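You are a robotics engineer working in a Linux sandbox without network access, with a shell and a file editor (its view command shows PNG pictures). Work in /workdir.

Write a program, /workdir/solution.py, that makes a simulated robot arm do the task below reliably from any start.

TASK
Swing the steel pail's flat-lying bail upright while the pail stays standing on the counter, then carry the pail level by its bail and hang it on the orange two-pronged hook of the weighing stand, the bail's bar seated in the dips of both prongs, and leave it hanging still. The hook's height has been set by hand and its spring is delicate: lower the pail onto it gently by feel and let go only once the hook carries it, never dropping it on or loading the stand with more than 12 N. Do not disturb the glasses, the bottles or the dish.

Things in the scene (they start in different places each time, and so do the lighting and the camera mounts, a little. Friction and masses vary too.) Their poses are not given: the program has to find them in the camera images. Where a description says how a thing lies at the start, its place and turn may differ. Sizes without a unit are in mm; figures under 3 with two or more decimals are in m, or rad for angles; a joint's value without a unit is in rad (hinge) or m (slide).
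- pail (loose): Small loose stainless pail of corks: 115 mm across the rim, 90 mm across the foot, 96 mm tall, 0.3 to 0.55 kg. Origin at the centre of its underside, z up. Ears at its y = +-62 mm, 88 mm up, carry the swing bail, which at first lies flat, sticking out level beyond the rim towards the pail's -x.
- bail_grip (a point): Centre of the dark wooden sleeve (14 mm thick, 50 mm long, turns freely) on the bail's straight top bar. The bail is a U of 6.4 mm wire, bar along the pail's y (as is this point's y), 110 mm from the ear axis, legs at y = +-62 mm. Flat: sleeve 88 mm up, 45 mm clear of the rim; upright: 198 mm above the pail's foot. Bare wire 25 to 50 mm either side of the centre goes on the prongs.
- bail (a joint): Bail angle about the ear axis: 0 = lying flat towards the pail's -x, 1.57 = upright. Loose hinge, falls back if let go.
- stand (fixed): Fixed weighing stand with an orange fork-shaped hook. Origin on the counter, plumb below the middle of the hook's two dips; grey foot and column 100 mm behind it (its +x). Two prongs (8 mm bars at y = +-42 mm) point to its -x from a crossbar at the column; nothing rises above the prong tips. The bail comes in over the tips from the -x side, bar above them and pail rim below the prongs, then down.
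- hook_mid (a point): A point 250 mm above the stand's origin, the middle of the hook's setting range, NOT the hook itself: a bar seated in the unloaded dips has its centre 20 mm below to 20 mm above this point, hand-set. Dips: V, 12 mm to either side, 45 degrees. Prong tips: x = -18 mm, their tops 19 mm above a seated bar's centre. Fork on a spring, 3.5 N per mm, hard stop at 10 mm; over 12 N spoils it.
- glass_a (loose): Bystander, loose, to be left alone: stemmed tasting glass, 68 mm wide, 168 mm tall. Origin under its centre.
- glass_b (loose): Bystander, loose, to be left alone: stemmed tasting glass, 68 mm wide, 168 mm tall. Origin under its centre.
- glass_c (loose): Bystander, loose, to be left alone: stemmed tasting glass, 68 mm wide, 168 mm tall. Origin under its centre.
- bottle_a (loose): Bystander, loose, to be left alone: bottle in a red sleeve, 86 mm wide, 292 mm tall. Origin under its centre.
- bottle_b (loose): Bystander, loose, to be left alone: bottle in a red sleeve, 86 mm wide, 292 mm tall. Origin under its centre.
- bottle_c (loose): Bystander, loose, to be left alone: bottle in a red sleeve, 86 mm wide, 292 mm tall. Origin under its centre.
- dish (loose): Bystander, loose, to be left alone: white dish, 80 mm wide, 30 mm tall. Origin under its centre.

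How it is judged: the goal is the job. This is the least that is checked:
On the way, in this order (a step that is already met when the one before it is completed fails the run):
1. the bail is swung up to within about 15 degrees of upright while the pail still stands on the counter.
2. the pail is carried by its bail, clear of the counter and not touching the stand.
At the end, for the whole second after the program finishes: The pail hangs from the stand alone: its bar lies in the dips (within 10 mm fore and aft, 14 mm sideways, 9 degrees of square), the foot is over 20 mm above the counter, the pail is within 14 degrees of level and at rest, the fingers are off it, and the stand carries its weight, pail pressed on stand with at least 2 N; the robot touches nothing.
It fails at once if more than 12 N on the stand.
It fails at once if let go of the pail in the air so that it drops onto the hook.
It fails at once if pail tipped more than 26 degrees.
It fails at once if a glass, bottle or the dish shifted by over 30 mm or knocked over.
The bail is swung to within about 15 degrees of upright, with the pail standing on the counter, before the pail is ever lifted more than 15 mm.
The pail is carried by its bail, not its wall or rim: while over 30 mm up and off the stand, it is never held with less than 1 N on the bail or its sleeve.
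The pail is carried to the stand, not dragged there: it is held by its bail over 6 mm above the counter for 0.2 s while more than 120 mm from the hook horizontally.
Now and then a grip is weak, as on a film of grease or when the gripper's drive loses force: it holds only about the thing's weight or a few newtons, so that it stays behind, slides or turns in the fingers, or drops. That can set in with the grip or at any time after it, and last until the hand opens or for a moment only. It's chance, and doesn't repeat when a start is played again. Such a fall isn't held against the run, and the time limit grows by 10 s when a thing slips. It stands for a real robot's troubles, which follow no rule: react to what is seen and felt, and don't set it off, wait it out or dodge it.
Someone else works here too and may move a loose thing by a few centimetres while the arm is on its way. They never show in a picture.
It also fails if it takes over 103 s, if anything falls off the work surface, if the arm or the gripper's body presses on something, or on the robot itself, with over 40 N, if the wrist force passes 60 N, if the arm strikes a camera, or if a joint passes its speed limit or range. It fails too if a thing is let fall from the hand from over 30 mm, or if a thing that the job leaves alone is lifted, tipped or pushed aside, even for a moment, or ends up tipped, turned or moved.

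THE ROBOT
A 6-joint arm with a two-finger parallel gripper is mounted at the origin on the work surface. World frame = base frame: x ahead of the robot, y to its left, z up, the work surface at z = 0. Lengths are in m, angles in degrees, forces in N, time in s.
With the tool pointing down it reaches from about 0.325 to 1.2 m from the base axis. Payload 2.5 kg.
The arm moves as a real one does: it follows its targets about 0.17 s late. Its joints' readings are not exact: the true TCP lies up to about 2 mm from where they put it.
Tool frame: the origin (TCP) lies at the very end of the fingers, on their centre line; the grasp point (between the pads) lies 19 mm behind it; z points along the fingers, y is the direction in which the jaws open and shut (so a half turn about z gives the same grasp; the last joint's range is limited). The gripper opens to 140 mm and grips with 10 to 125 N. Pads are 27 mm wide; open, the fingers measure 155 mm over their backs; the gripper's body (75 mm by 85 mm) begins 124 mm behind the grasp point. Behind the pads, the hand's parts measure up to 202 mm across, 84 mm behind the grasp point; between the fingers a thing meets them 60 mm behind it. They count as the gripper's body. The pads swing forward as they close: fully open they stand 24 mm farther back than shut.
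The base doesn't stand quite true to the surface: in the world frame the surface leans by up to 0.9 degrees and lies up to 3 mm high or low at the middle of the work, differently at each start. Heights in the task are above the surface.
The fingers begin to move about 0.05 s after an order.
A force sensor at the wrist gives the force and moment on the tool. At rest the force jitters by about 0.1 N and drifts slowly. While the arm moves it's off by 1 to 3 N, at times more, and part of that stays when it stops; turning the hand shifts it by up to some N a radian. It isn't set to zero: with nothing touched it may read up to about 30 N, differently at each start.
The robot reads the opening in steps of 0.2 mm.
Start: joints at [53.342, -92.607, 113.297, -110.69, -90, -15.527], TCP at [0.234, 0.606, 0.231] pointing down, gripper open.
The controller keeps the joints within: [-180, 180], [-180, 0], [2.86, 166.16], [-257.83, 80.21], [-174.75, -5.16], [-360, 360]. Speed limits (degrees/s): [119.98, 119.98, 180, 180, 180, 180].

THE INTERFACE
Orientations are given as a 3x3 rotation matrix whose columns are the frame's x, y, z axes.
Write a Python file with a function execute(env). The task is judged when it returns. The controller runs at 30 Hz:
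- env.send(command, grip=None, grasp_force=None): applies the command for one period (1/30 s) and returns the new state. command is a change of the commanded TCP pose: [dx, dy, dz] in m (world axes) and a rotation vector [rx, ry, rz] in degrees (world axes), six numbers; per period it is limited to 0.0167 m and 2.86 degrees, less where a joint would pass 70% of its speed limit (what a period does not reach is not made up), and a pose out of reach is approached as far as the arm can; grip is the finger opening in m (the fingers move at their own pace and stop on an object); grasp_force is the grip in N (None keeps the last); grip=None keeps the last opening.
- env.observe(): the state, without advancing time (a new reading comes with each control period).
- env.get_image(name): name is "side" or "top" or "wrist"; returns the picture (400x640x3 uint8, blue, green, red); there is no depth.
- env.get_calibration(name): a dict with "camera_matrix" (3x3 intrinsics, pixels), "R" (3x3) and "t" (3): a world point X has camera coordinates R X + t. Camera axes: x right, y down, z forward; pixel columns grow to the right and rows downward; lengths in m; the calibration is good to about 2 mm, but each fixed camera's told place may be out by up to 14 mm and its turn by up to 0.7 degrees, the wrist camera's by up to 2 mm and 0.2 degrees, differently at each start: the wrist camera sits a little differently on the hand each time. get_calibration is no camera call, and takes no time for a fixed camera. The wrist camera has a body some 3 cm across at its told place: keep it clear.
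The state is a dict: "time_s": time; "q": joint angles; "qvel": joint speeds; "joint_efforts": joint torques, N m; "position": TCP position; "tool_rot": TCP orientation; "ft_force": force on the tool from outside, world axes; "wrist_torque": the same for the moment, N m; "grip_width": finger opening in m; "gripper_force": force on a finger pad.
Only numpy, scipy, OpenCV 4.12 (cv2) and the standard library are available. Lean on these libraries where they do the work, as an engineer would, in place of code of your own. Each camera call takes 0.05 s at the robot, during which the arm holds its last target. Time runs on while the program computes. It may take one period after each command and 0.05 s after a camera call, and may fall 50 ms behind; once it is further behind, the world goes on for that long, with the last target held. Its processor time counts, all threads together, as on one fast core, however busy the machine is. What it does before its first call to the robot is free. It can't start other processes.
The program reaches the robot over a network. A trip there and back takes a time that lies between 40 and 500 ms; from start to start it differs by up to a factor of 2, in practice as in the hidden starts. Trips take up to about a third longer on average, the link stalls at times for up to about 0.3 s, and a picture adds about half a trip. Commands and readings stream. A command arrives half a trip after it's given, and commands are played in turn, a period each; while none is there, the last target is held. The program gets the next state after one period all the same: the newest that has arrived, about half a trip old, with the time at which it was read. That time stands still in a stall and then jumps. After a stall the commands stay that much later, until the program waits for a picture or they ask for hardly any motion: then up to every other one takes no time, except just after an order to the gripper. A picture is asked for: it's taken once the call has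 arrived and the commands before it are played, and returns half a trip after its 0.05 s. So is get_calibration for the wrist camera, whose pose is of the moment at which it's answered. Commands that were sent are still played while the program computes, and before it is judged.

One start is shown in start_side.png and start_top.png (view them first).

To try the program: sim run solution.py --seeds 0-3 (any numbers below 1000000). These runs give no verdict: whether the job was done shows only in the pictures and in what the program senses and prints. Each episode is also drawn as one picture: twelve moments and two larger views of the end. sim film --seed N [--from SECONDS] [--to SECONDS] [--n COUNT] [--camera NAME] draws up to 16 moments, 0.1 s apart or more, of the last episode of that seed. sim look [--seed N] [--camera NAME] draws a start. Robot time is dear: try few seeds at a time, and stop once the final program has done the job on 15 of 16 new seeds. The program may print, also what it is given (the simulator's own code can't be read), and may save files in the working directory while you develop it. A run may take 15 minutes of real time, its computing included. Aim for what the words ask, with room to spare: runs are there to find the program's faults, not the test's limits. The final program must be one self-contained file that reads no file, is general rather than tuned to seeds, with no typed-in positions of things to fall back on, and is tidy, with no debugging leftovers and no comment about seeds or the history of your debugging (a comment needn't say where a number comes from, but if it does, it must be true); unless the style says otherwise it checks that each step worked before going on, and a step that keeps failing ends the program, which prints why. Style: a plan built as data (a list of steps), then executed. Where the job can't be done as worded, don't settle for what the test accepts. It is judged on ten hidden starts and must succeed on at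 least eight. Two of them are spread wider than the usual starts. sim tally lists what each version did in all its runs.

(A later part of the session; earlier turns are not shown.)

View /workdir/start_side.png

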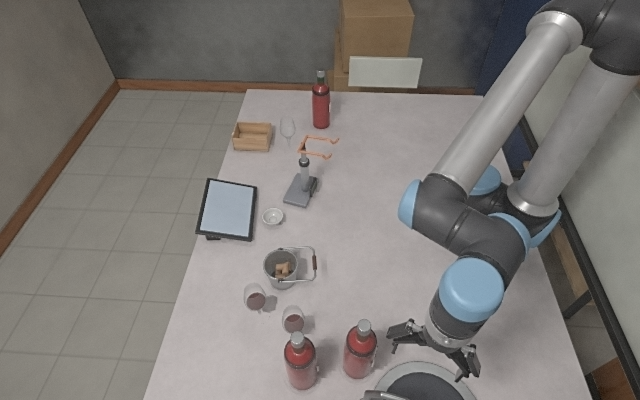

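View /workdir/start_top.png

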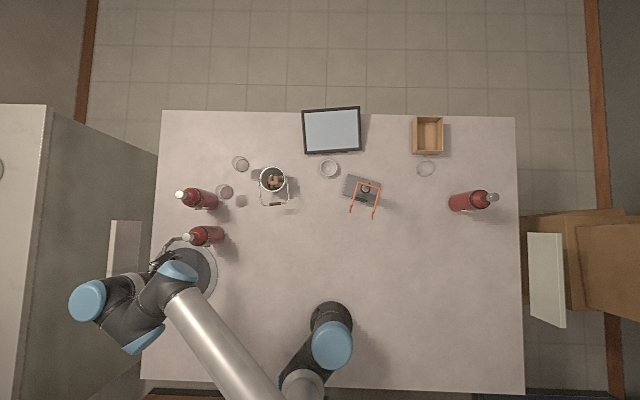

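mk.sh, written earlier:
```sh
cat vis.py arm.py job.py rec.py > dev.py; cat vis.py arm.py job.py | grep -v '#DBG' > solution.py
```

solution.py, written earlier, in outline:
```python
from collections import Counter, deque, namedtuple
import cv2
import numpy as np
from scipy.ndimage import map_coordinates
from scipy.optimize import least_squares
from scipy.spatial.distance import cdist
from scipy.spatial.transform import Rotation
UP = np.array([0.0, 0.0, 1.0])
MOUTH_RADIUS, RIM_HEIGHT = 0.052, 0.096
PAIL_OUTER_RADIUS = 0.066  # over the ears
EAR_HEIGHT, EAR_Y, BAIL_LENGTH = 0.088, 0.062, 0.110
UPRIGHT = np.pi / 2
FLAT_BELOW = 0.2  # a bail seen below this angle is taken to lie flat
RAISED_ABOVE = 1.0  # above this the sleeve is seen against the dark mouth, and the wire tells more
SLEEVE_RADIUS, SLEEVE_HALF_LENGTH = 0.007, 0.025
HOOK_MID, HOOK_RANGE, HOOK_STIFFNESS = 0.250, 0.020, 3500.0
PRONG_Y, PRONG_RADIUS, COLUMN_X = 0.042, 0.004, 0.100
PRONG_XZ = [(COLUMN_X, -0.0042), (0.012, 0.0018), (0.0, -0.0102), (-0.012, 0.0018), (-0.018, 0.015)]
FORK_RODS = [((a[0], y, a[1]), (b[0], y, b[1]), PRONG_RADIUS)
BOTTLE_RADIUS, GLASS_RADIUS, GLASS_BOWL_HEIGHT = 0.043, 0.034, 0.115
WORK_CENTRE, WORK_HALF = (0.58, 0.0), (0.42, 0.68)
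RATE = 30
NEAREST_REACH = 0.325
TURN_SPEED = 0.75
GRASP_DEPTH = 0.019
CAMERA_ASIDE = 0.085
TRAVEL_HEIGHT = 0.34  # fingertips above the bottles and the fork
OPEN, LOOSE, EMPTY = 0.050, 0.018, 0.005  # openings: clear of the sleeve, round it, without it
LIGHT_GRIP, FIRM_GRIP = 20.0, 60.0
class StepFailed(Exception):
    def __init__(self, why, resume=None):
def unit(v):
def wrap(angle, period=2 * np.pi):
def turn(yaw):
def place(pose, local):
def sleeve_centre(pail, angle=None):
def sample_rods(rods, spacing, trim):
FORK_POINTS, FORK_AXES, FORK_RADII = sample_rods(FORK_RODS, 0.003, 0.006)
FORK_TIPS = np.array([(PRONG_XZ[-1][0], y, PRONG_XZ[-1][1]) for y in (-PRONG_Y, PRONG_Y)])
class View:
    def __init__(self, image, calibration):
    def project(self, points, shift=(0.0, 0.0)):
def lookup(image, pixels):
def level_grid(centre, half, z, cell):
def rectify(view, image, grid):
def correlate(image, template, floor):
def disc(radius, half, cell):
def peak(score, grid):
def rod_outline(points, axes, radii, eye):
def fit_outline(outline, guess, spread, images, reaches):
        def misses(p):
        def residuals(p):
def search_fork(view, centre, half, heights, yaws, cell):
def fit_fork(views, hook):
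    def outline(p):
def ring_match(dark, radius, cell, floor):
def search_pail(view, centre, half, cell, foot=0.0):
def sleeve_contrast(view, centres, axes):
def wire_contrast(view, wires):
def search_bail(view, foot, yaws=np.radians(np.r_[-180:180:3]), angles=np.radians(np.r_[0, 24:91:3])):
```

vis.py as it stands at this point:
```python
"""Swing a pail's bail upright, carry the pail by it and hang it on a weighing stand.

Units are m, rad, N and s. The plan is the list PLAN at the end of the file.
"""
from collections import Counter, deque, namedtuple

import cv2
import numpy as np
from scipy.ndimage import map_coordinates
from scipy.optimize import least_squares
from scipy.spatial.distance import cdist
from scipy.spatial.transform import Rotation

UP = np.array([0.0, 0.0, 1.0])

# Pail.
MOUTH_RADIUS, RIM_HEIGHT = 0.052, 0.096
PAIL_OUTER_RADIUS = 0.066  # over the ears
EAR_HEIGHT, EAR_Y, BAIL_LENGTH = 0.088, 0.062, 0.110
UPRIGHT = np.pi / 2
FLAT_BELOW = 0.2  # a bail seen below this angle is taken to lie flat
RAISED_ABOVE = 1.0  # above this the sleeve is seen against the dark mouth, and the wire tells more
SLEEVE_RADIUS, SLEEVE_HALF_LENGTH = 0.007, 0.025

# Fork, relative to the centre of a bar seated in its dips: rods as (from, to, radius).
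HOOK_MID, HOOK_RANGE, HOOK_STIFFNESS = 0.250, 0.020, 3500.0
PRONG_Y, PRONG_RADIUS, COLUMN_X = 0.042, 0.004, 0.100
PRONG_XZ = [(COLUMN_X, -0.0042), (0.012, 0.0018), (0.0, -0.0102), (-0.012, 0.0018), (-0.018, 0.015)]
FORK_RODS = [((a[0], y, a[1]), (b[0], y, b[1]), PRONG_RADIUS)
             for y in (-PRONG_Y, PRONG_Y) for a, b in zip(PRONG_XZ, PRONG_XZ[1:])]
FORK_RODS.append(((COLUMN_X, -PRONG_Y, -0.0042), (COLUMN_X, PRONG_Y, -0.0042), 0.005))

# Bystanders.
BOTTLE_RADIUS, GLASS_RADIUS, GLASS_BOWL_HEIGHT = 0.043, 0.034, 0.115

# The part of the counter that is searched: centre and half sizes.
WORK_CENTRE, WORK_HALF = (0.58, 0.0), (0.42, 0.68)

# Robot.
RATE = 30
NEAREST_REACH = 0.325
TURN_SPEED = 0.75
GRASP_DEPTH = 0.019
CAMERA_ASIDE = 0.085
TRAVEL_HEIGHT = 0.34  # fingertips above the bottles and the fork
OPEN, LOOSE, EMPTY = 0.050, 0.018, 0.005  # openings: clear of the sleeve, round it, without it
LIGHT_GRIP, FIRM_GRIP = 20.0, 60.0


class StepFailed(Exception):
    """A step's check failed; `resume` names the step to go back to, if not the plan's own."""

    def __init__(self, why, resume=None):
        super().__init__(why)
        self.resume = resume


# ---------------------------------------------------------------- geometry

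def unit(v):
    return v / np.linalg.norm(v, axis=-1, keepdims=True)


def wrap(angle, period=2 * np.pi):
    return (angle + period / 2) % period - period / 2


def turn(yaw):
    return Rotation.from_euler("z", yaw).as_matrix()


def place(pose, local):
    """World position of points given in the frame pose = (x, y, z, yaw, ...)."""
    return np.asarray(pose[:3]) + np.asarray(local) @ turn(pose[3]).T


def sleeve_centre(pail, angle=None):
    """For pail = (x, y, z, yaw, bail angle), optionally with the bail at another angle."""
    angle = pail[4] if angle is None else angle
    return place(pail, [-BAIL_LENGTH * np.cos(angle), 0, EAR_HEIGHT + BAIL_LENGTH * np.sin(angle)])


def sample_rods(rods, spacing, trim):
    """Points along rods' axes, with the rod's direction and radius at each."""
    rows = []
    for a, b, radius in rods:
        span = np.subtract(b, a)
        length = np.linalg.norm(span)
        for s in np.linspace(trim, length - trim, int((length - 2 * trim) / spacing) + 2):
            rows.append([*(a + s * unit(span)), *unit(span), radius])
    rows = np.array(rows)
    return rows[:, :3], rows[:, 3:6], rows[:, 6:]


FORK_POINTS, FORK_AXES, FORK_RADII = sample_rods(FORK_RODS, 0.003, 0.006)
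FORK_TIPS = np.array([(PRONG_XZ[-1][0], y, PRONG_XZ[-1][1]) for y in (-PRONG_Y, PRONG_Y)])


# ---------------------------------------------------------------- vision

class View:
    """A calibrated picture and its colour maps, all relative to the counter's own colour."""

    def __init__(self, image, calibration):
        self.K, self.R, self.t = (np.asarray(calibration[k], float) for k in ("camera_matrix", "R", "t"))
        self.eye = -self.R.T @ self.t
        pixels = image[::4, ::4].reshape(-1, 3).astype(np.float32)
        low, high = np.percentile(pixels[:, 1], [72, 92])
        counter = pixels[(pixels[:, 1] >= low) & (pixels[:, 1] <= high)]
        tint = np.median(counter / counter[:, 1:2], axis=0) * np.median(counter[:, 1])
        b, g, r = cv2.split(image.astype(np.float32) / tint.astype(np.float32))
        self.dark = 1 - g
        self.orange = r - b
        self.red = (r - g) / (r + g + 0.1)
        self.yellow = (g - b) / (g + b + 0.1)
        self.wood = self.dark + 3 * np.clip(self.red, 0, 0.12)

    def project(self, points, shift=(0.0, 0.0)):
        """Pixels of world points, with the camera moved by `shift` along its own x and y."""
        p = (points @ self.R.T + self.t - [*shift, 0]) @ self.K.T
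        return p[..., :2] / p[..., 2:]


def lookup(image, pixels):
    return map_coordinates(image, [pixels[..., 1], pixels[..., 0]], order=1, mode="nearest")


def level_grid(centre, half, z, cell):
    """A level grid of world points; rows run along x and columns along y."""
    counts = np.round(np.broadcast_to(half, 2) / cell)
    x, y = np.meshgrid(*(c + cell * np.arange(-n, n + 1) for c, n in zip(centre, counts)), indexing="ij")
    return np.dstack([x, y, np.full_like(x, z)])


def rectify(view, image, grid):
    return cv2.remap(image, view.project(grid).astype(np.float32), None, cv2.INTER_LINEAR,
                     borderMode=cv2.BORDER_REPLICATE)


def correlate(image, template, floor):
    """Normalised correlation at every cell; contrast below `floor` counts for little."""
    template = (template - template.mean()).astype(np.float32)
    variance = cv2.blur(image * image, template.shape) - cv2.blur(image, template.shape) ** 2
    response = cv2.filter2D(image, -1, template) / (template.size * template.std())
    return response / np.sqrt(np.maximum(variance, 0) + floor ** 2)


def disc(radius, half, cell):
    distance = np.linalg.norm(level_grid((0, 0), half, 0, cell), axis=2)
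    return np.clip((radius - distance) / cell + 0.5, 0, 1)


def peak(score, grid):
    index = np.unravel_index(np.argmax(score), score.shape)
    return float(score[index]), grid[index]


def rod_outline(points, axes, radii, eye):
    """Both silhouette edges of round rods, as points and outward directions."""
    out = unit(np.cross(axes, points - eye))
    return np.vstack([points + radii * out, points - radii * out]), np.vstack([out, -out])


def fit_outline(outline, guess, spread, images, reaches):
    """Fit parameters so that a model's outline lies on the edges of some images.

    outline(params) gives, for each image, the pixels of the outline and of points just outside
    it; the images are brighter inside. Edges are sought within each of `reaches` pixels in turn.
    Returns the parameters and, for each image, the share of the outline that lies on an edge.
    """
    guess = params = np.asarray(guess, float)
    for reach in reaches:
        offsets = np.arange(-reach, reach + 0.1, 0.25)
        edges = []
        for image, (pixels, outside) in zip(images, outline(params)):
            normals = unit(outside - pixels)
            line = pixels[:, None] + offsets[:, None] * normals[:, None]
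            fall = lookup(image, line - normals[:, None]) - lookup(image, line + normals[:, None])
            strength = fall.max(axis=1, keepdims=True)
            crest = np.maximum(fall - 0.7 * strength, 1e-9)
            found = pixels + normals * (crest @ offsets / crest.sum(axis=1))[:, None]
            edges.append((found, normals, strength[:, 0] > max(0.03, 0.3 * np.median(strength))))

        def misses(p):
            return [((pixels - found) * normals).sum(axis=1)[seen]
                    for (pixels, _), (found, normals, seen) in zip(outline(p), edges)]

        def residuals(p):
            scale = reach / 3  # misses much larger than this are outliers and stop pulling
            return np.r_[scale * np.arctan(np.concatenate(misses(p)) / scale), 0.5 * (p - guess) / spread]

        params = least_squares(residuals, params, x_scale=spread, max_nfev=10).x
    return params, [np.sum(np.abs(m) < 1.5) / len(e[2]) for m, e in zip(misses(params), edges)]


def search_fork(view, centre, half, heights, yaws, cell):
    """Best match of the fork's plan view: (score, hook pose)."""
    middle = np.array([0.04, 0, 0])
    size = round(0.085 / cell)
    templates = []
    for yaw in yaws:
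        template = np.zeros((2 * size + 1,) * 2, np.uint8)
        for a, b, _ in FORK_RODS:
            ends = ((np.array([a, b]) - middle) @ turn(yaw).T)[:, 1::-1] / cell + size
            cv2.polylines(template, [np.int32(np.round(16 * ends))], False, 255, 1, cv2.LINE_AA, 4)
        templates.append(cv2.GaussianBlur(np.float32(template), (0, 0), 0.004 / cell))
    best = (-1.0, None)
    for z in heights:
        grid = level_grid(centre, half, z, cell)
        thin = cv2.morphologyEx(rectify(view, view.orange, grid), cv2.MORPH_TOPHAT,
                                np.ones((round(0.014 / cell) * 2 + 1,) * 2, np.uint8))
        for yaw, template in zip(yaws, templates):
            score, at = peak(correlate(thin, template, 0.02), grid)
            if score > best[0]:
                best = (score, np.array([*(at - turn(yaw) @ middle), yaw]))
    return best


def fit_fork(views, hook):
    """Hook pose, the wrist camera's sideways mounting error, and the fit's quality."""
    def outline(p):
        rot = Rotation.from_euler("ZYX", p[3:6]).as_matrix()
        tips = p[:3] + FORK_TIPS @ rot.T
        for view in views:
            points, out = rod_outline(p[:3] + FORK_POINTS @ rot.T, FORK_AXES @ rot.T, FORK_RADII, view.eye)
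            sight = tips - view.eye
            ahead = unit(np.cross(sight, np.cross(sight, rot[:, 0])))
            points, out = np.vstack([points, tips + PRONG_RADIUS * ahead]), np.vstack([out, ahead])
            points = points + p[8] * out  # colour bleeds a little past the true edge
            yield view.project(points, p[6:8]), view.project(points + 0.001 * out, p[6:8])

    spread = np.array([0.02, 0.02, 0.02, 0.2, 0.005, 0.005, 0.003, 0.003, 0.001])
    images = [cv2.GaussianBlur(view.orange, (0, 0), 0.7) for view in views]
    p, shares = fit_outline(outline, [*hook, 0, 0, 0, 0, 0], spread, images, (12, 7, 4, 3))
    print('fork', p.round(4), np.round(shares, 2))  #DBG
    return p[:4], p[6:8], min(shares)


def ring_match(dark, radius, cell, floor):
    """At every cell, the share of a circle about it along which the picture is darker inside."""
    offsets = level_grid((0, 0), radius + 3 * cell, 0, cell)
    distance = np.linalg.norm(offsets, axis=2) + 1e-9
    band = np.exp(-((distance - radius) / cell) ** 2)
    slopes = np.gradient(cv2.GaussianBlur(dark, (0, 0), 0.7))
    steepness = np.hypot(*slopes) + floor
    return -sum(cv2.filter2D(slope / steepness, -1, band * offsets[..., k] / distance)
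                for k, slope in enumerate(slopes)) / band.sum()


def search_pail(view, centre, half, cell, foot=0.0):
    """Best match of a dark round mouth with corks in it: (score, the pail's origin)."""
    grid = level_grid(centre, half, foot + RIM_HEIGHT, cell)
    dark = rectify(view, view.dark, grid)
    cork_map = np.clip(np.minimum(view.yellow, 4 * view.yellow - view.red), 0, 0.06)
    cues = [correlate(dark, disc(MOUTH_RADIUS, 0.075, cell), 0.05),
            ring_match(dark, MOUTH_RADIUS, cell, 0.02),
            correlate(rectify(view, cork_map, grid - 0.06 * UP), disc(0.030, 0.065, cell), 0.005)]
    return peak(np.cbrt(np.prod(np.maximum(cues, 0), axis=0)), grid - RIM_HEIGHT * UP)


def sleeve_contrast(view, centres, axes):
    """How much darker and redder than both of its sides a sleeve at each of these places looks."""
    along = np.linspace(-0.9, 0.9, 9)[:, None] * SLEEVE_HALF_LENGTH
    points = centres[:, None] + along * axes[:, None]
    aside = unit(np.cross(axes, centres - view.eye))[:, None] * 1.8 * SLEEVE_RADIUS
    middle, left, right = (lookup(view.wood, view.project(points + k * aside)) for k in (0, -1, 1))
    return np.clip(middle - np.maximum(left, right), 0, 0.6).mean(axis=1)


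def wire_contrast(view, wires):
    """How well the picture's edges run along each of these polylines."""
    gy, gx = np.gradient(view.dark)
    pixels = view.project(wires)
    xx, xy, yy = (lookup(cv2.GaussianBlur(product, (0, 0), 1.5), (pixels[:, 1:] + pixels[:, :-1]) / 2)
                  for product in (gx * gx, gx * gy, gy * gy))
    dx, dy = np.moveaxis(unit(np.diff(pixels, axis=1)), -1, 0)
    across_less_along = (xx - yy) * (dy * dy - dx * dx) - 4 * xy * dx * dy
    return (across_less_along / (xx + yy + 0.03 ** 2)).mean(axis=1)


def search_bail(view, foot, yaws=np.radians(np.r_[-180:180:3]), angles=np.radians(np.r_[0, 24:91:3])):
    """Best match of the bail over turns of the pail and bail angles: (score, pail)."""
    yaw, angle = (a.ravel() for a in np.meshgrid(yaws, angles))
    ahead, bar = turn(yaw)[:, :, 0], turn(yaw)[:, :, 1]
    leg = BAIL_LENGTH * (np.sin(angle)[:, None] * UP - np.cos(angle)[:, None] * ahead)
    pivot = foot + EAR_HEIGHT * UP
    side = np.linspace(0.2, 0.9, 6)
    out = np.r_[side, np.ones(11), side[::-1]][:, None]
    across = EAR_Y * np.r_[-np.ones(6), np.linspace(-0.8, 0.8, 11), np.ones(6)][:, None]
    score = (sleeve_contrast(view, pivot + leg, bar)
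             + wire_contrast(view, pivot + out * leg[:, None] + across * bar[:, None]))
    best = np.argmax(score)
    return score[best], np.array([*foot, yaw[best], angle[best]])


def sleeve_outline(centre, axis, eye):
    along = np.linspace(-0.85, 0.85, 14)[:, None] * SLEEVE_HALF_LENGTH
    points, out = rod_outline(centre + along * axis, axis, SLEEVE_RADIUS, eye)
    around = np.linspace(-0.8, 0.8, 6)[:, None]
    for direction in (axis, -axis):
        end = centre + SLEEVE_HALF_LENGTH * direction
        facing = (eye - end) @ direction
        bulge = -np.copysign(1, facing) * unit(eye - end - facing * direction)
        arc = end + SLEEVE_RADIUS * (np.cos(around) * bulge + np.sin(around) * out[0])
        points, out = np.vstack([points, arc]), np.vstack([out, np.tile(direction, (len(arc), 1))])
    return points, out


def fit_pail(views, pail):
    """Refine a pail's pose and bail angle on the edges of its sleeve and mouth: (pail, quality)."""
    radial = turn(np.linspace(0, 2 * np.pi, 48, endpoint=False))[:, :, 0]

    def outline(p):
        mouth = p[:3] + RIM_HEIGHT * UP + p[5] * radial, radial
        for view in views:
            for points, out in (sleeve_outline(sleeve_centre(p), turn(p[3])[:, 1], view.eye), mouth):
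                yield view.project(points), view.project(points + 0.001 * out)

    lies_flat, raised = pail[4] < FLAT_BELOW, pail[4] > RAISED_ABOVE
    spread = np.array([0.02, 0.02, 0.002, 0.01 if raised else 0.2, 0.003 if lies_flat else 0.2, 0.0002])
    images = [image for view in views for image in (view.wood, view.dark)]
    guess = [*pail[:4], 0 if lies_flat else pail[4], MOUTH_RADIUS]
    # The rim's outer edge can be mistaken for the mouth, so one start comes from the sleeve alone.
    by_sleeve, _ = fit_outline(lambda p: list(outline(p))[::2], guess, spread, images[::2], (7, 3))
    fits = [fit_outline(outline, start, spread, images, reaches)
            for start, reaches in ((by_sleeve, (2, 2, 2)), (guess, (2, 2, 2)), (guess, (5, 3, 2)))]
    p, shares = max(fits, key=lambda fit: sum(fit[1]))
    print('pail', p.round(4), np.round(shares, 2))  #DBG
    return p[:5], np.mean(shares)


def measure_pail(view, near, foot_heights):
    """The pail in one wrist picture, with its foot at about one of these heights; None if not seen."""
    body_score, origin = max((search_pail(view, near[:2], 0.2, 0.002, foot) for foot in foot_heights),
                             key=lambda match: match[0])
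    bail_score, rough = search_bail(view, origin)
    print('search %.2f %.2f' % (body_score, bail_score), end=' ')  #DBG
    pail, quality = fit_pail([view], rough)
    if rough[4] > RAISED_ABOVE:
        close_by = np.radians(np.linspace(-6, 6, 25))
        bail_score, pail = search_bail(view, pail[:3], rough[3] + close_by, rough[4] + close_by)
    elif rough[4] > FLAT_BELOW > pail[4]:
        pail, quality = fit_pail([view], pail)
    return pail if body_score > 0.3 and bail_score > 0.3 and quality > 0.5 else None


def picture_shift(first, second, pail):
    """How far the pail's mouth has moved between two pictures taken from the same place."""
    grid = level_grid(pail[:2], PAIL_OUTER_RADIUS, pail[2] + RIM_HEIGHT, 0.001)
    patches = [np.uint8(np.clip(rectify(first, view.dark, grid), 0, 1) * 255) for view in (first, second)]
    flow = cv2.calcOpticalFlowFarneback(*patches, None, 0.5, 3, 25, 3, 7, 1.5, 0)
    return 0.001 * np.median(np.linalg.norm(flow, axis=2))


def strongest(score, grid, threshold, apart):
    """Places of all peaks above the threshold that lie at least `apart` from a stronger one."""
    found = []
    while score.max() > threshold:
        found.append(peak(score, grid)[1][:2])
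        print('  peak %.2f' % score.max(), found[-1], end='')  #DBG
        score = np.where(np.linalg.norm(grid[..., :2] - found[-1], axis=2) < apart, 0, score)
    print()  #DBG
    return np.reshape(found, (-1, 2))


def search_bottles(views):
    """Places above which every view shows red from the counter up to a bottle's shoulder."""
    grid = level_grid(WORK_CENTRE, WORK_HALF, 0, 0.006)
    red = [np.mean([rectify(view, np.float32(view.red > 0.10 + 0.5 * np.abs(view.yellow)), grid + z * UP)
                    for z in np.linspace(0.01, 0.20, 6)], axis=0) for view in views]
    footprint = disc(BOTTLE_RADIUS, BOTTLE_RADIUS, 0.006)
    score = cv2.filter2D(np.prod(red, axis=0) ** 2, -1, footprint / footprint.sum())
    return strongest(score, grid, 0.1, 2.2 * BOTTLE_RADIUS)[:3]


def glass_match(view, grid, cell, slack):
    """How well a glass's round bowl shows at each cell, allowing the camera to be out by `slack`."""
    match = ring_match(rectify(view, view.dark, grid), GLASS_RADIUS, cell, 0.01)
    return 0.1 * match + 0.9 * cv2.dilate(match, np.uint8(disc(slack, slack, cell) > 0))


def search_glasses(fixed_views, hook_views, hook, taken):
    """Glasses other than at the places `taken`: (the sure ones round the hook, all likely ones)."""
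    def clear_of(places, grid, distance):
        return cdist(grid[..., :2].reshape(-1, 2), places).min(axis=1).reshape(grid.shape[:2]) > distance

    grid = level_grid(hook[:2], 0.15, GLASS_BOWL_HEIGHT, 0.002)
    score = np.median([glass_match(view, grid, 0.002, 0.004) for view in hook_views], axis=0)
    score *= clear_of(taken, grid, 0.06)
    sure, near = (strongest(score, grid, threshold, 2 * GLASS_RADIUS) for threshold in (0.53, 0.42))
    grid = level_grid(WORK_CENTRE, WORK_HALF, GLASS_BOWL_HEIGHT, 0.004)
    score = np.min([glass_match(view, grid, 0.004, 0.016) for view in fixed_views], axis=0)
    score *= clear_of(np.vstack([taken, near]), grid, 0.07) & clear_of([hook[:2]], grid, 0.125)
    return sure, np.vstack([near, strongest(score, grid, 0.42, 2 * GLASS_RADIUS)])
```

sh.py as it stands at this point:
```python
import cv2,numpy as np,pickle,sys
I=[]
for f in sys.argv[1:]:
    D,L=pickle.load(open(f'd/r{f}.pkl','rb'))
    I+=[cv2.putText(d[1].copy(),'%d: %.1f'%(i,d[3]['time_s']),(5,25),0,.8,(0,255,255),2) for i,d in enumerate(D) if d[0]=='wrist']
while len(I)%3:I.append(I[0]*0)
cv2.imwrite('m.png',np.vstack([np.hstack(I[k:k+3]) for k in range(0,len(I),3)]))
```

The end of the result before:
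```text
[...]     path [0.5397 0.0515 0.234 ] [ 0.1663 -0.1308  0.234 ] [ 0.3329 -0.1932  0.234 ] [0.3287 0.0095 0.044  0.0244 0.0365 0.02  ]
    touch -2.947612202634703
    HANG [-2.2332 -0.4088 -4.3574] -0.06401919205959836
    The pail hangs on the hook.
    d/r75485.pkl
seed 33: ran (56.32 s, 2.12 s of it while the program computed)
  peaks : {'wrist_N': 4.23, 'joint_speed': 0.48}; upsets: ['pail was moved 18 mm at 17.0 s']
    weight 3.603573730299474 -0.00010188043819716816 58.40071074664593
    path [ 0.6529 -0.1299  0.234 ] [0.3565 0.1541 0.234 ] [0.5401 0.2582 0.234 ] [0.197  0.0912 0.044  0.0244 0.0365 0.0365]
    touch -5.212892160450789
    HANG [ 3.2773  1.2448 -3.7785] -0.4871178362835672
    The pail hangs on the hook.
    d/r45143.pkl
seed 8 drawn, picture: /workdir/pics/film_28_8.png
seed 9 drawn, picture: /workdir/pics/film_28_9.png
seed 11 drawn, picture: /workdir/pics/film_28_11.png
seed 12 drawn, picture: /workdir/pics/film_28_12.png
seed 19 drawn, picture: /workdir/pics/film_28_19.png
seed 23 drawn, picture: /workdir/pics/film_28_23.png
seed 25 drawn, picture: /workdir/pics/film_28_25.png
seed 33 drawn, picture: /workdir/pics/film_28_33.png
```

```bash
cd /workdir; python3 - <<'E'
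s=open('vis.py').read()
s=s.replace('''    if rough[4] > RAISED_ABOVE:
        close_by = np.radians(np.linspace(-6, 6, 25))
        bail_score, pail = search_bail(view, pail[:3], rough[3] + close_by, rough[4] + close_by)
    elif rough''','''    if rough''')
s=s.replace('''def search_bail(view, foot, yaws=np.radians(np.r_[-180:180:3]), angles=np.radians(np.r_[0, 24:91:3])):''','def search_bail(view, foot):').replace("np.meshgrid(yaws, angles))","np.radians(np.meshgrid(np.r_[-180:180:3], np.r_[0, 24:91:2])))")
s=s.replace("cv2.GaussianBlur(product, (0, 0), 1.5)","cv2.GaussianBlur(product, (0, 0), blur)").replace('''    pixels = view.project(wires)
''','''    pixels = view.project(wires)
    blur = max(1.5, view.K[0, 0] * WIRE_RADIUS / np.linalg.norm(wires[-1, 8] - view.eye))  # merges its two edges
''').replace("SLEEVE_RADIUS, SLEEVE_HALF_LENGTH = 0.007, 0.025","WIRE_RADIUS, SLEEVE_RADIUS, SLEEVE_HALF_LENGTH = 0.0032, 0.007, 0.025").replace("np.linalg.norm(wires[-1, 8] - view.eye)","(view.eye[2] - wires[..., 2].max())")
s=s.replace("and the wire tells more","and the wire gives the yaw")
open('vis.py','w').write(s)
E
sh mk.sh
cat > t8.py <<'E'
from solution import *
import pickle,sys
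np.set_printoptions(precision=1,suppress=True)
I=[]
for f in sys.argv[1:]:
    D,L=pickle.load(open(f'd/r{f}.pkl','rb'));V=[View(*d[1:3]) for d in D[:5]]
    s,h=search_fork(V[0],WORK_CENTRE,WORK_HALF,[.25],np.radians(np.arange(-180,180,6)),.004);s,o=search_pail(V[0],WORK_CENTRE,WORK_HALF,.004)
    s,h=search_fork(V[2],place(h,[.04,0,0])[:2],.14,np.arange(.22,.281,.01),h[3]+np.radians(np.arange(-9,10,3)),.002);h,sh,q=fit_fork(V[2:],h)
    b=search_bottles(V[:2]);sure,g=search_glasses(V[:2],V[2:5],h,np.vstack([b,o[:2],place(h,[.1,0,0])[:2]]))
    v=View(D[-1][1],dict(D[-1][2],t=D[-1][2]['t']-[*sh,0]));p=measure_pail(v,h,[h[2]-.198,0]);print(f,(sleeve_centre(p)-h[:3])@turn(h[3])*1e3,'%.1f'%np.degrees(wrap(p[3]-h[3],np.pi)),len(sure))
    r=[];c=turn(np.linspace(0,6.28,16))[:,:,0]
    for im,v in ((D[0][1].copy(),V[0]),(D[-1][1].copy(),v)):
        for P,rad,col in ((g,.034,(0,255,0)),(b,.043,(255,255,0))):
            for q in P:
                for x in v.project(np.r_[q,.115]+rad*c): cv2.circle(im,tuple(np.int32(x)),1,col,-1)
        r.append(im[60:300,80:560] if not r else im[:330,80:560])
    I.append(np.vstack(r))
cv2.imwrite('m.png',np.vstack([np.hstack(I[k:k+4]) for k in range(0,len(I),4)]))
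E
python3 t8.py 87121 59312 43558 87604 96658 52903 75485 45143 8469 89178 98555 65209
```

View /workdir/m.png

```text
87121 [ 0.7  0.2 -3.7] 0.5 0
59312 [ 0.5  2.3 -1.2] -1.6 0
43558 [ 0.7 -0.4 -4.4] -2.1 0
87604 [ 0.2 -1.8 -4.8] -0.4 1
96658 [ 0.   0.3 -4.1] 1.0 0
52903 [ 0.1 -0.8 -4.2] 0.2 0
75485 [ 0.1 -0.4 -4.4] -0.9 0
45143 [ 0.4  1.2 -4.1] -1.0 1
8469 [-0.2 -0.5 -3.1] -0.7 0
89178 [-0.2  0.6 -2.6] -1.9 0
98555 [ 0.3  0.3 -2.3] -1.0 0
65209 [0.5 2.3 2. ] -1.8 0
```

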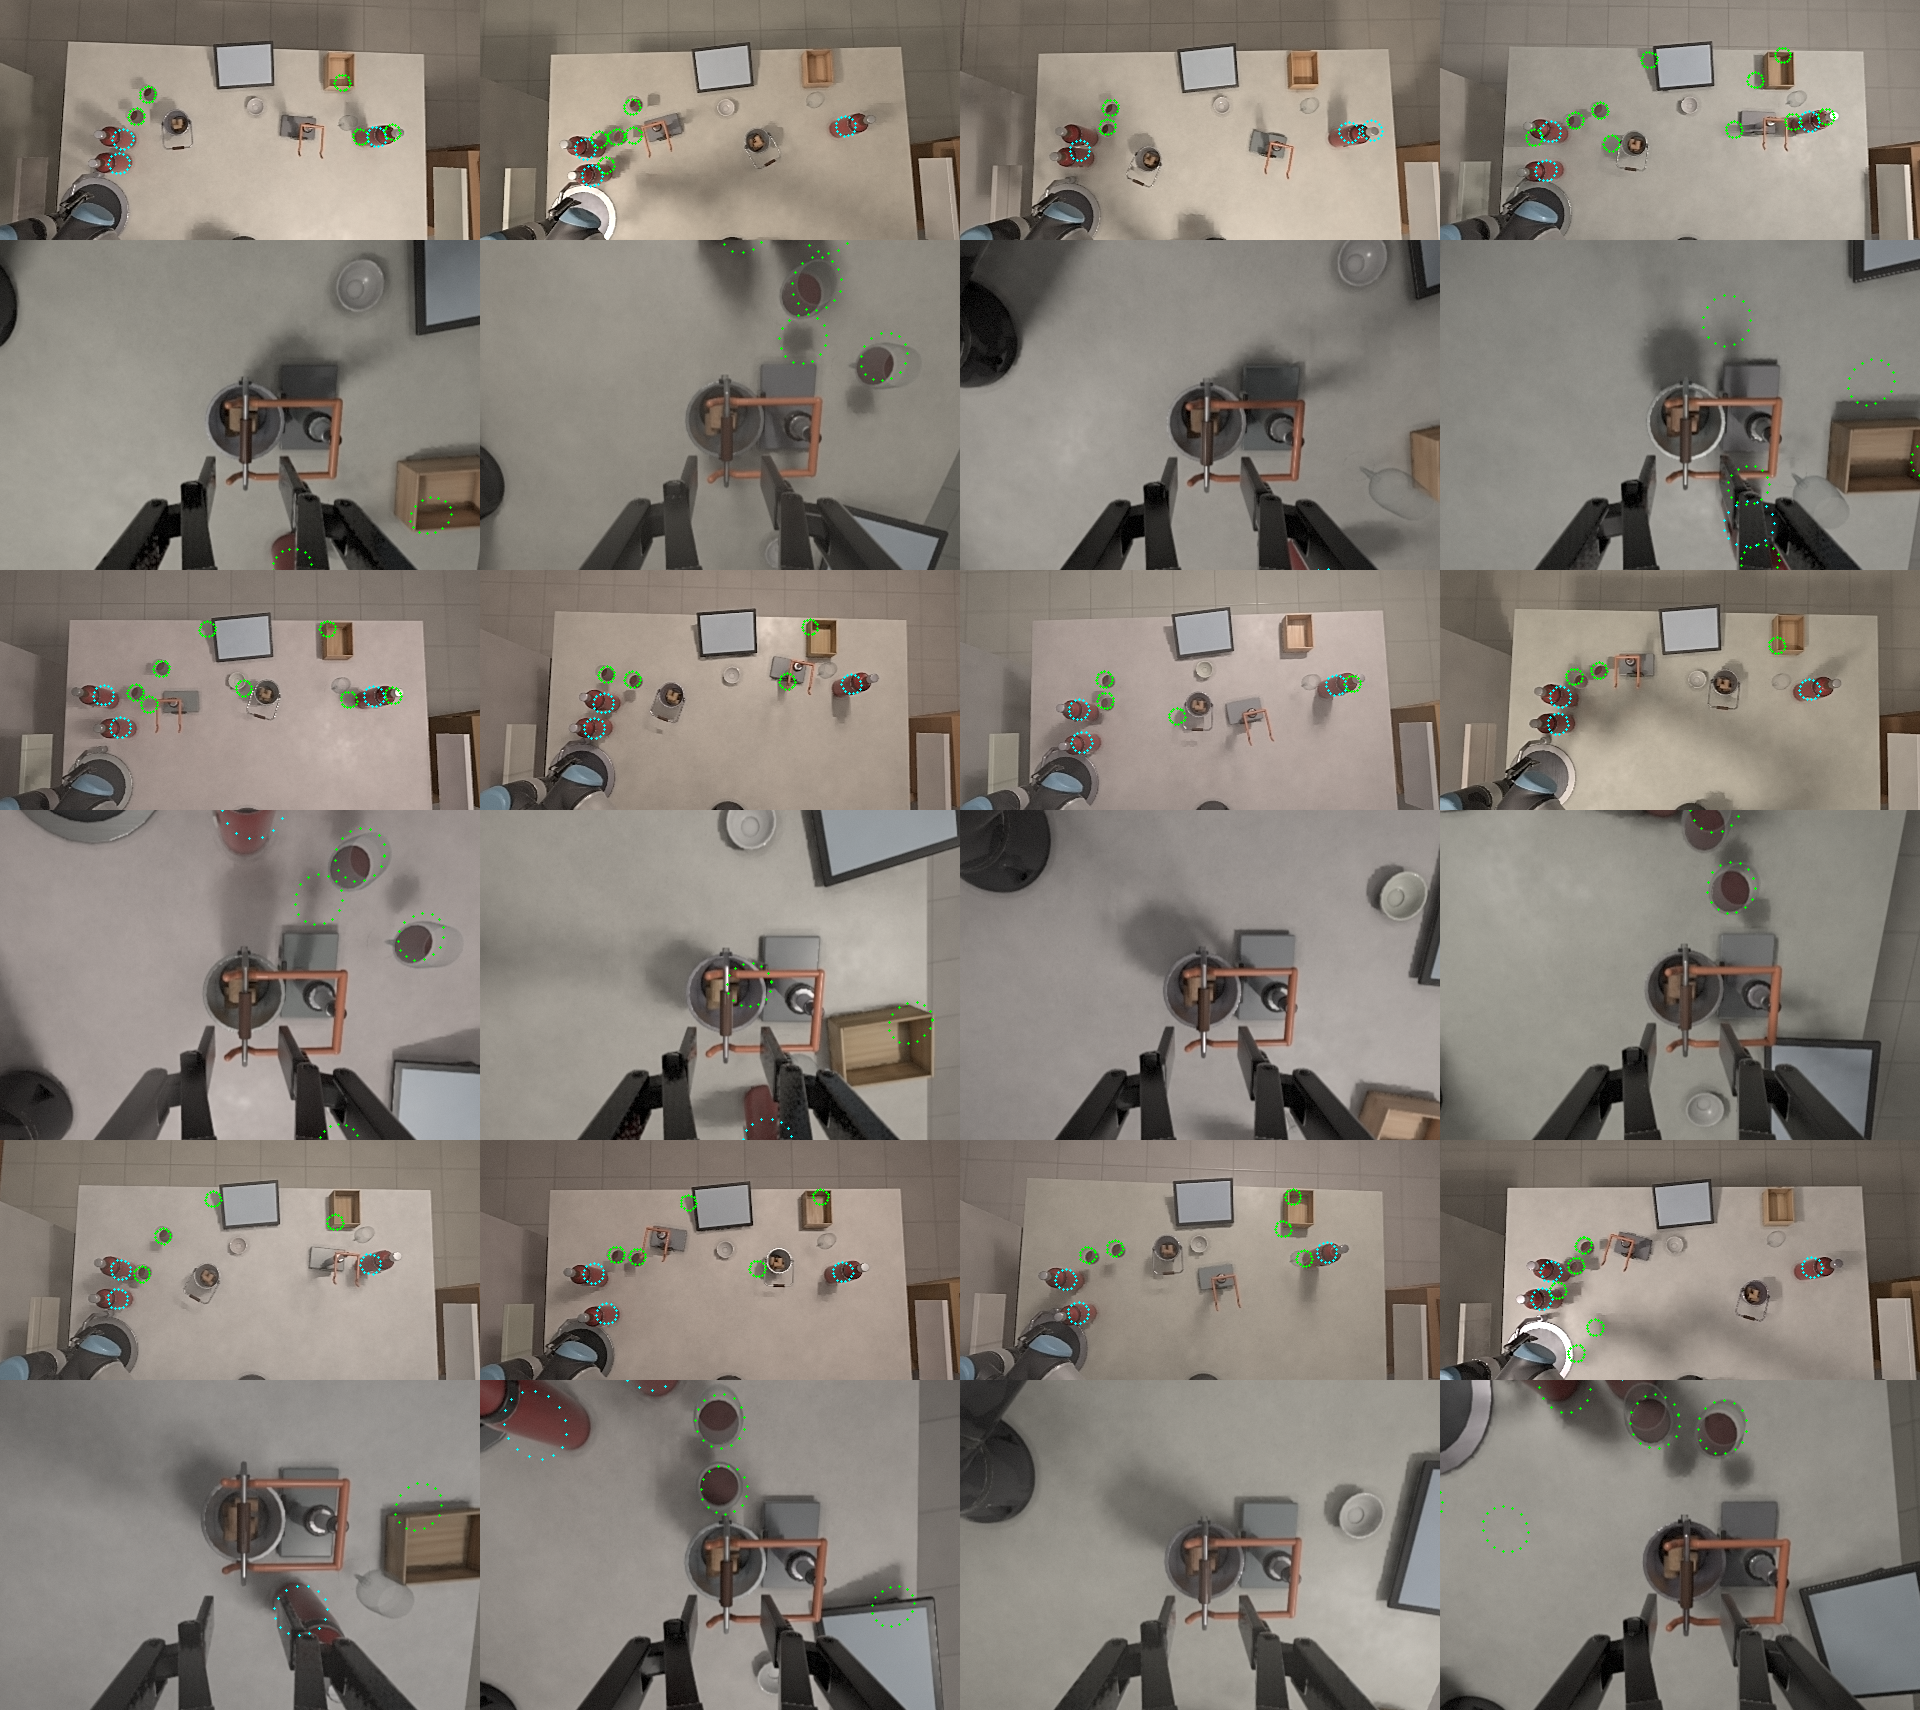

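```bash
cd /workdir; python3 - <<'E'
s=open('vis.py').read()
a=s.index('def search_bottles');b=s.index('def search_glasses(')
s=s[:a]+'''def search_bottles(views):
    """Places above which every view shows red from the counter up to a bottle's shoulder."""
    grid = level_grid(WORK_CENTRE, WORK_HALF, 0, 0.006)
    score = 1.0
    for view in views:
        red = np.float32(view.red > 0.08 + 0.5 * np.abs(view.yellow))
        red = cv2.morphologyEx(red, cv2.MORPH_CLOSE, np.ones((5, 5), np.uint8))
        score *= np.mean([rectify(view, red, grid + z * UP) for z in np.linspace(0.01, 0.20, 6)], axis=0) ** 3
    footprint = disc(BOTTLE_RADIUS, BOTTLE_RADIUS, 0.006)
    return strongest(cv2.filter2D(score, -1, footprint / footprint.sum()), grid, 0.15, 2.2 * BOTTLE_RADIUS)


def glass_match(view, grid, cell, slack):
    """How much of a bowl's outline shows as a sharp edge at each cell, if the camera is within `slack`."""
    dark = rectify(view, view.dark, grid)
    slopes = np.dstack(np.gradient(cv2.GaussianBlur(dark, (0, 0), 0.8) - cv2.GaussianBlur(dark, (0, 0), 2.5)))
    slopes /= np.linalg.norm(slopes, axis=2, keepdims=True) + 0.006
    # Seen from the camera, each ring of the bowl covers a larger or smaller, shifted ring of the grid.
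    scales = (view.eye[2] - grid[0, 0, 2]) / (view.eye[2] - GLASS_BOWL[:, 0])
    radii = np.float32(GLASS_BOWL[:, 1] * scales / cell)
    spreading = np.float32(scales - 1)
    outward = np.float32((grid - view.eye)[..., :2] / cell)
    cells = np.float32((grid - grid[0, 0])[..., :2] / cell)
    normals = np.float32(turn(np.linspace(0, 2 * np.pi, 24, endpoint=False))[:, :2, 0])
    match = 0.0
    for normal in normals:
        outermost = np.argmax((outward @ normal)[..., None] * spreading + radii, axis=2)[..., None]
        edge = cells + spreading[outermost] * outward + radii[outermost] * normal
        match -= cv2.remap(slopes @ normal, edge[..., 1], edge[..., 0], cv2.INTER_LINEAR) / len(normals)
    return 0.1 * match + 0.9 * cv2.dilate(match, np.uint8(disc(slack, slack, cell) > 0))


'''+s[b:]
s=s.replace("0.043, 0.034, 0.115\n","0.043, 0.034, 0.115\nGLASS_BOWL = np.array([(0.075, 0.018), (0.09, 0.030), (0.11, GLASS_RADIUS), (0.168, 0.025)])  # height, radius\n")
open('vis.py','w').write(s)
E
sh mk.sh
cat > t9.py <<'E'
import vis
from vis import *
import pickle
from scipy.optimize import minimize
C=[]
for f,i,xy in ((8469,-1,(.68,-.43)),(59312,-1,(.68,.43)),(96658,-1,(.73,.38)),(43558,-1,(.68,-.38)),(89178,3,(.62,.39)),(96658,-1,(.62,.48))):
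    D,L=pickle.load(open(f'd/r{f}.pkl','rb'));C.append((View(*D[i][1:3]),level_grid(xy,.14,.115,.002)))
def sc():return [peak(glass_match(v,g,.002,.002),g) for v,g in C]
print(sc())
best=sum(s for s,_ in sc())
for it in range(2):
  for k in [(3,1),(2,0),(2,1),(1,0),(0,0)]:
    for d in (1,-1):
      st=d*(.001 if k[1] else .004)
      while 1:
        GLASS_BOWL[k]+=st;n=sum(s for s,_ in sc())
        if n>best:best=n
        else: GLASS_BOWL[k]-=st;break
print(GLASS_BOWL,sc())
E
python3 t9.py
```

```text
[(0.5810851454734802, array([ 0.714, -0.47 ,  0.115])), (0.4871843457221985, array([0.66 , 0.404, 0.115])), (0.6274755597114563, array([0.72 , 0.372, 0.115])), (0.5767325758934021, array([ 0.68 , -0.412,  0.115])), (0.604084849357605, array([0.616, 0.396, 0.115])), (0.6465872526168823, array([0.608, 0.48 , 0.115]))]
[[0.075 0.018]
 [0.09  0.03 ]
 [0.114 0.034]
 [0.168 0.023]] [(0.6524987816810608, array([ 0.716, -0.47 ,  0.115])), (0.6665593385696411, array([0.698, 0.412, 0.115])), (0.6733067035675049, array([0.722, 0.372, 0.115])), (0.5715489983558655, array([ 0.68 , -0.414,  0.115])), (0.5854092240333557, array([0.614, 0.398, 0.115])), (0.6623978018760681, array([0.61 , 0.482, 0.115]))]
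```

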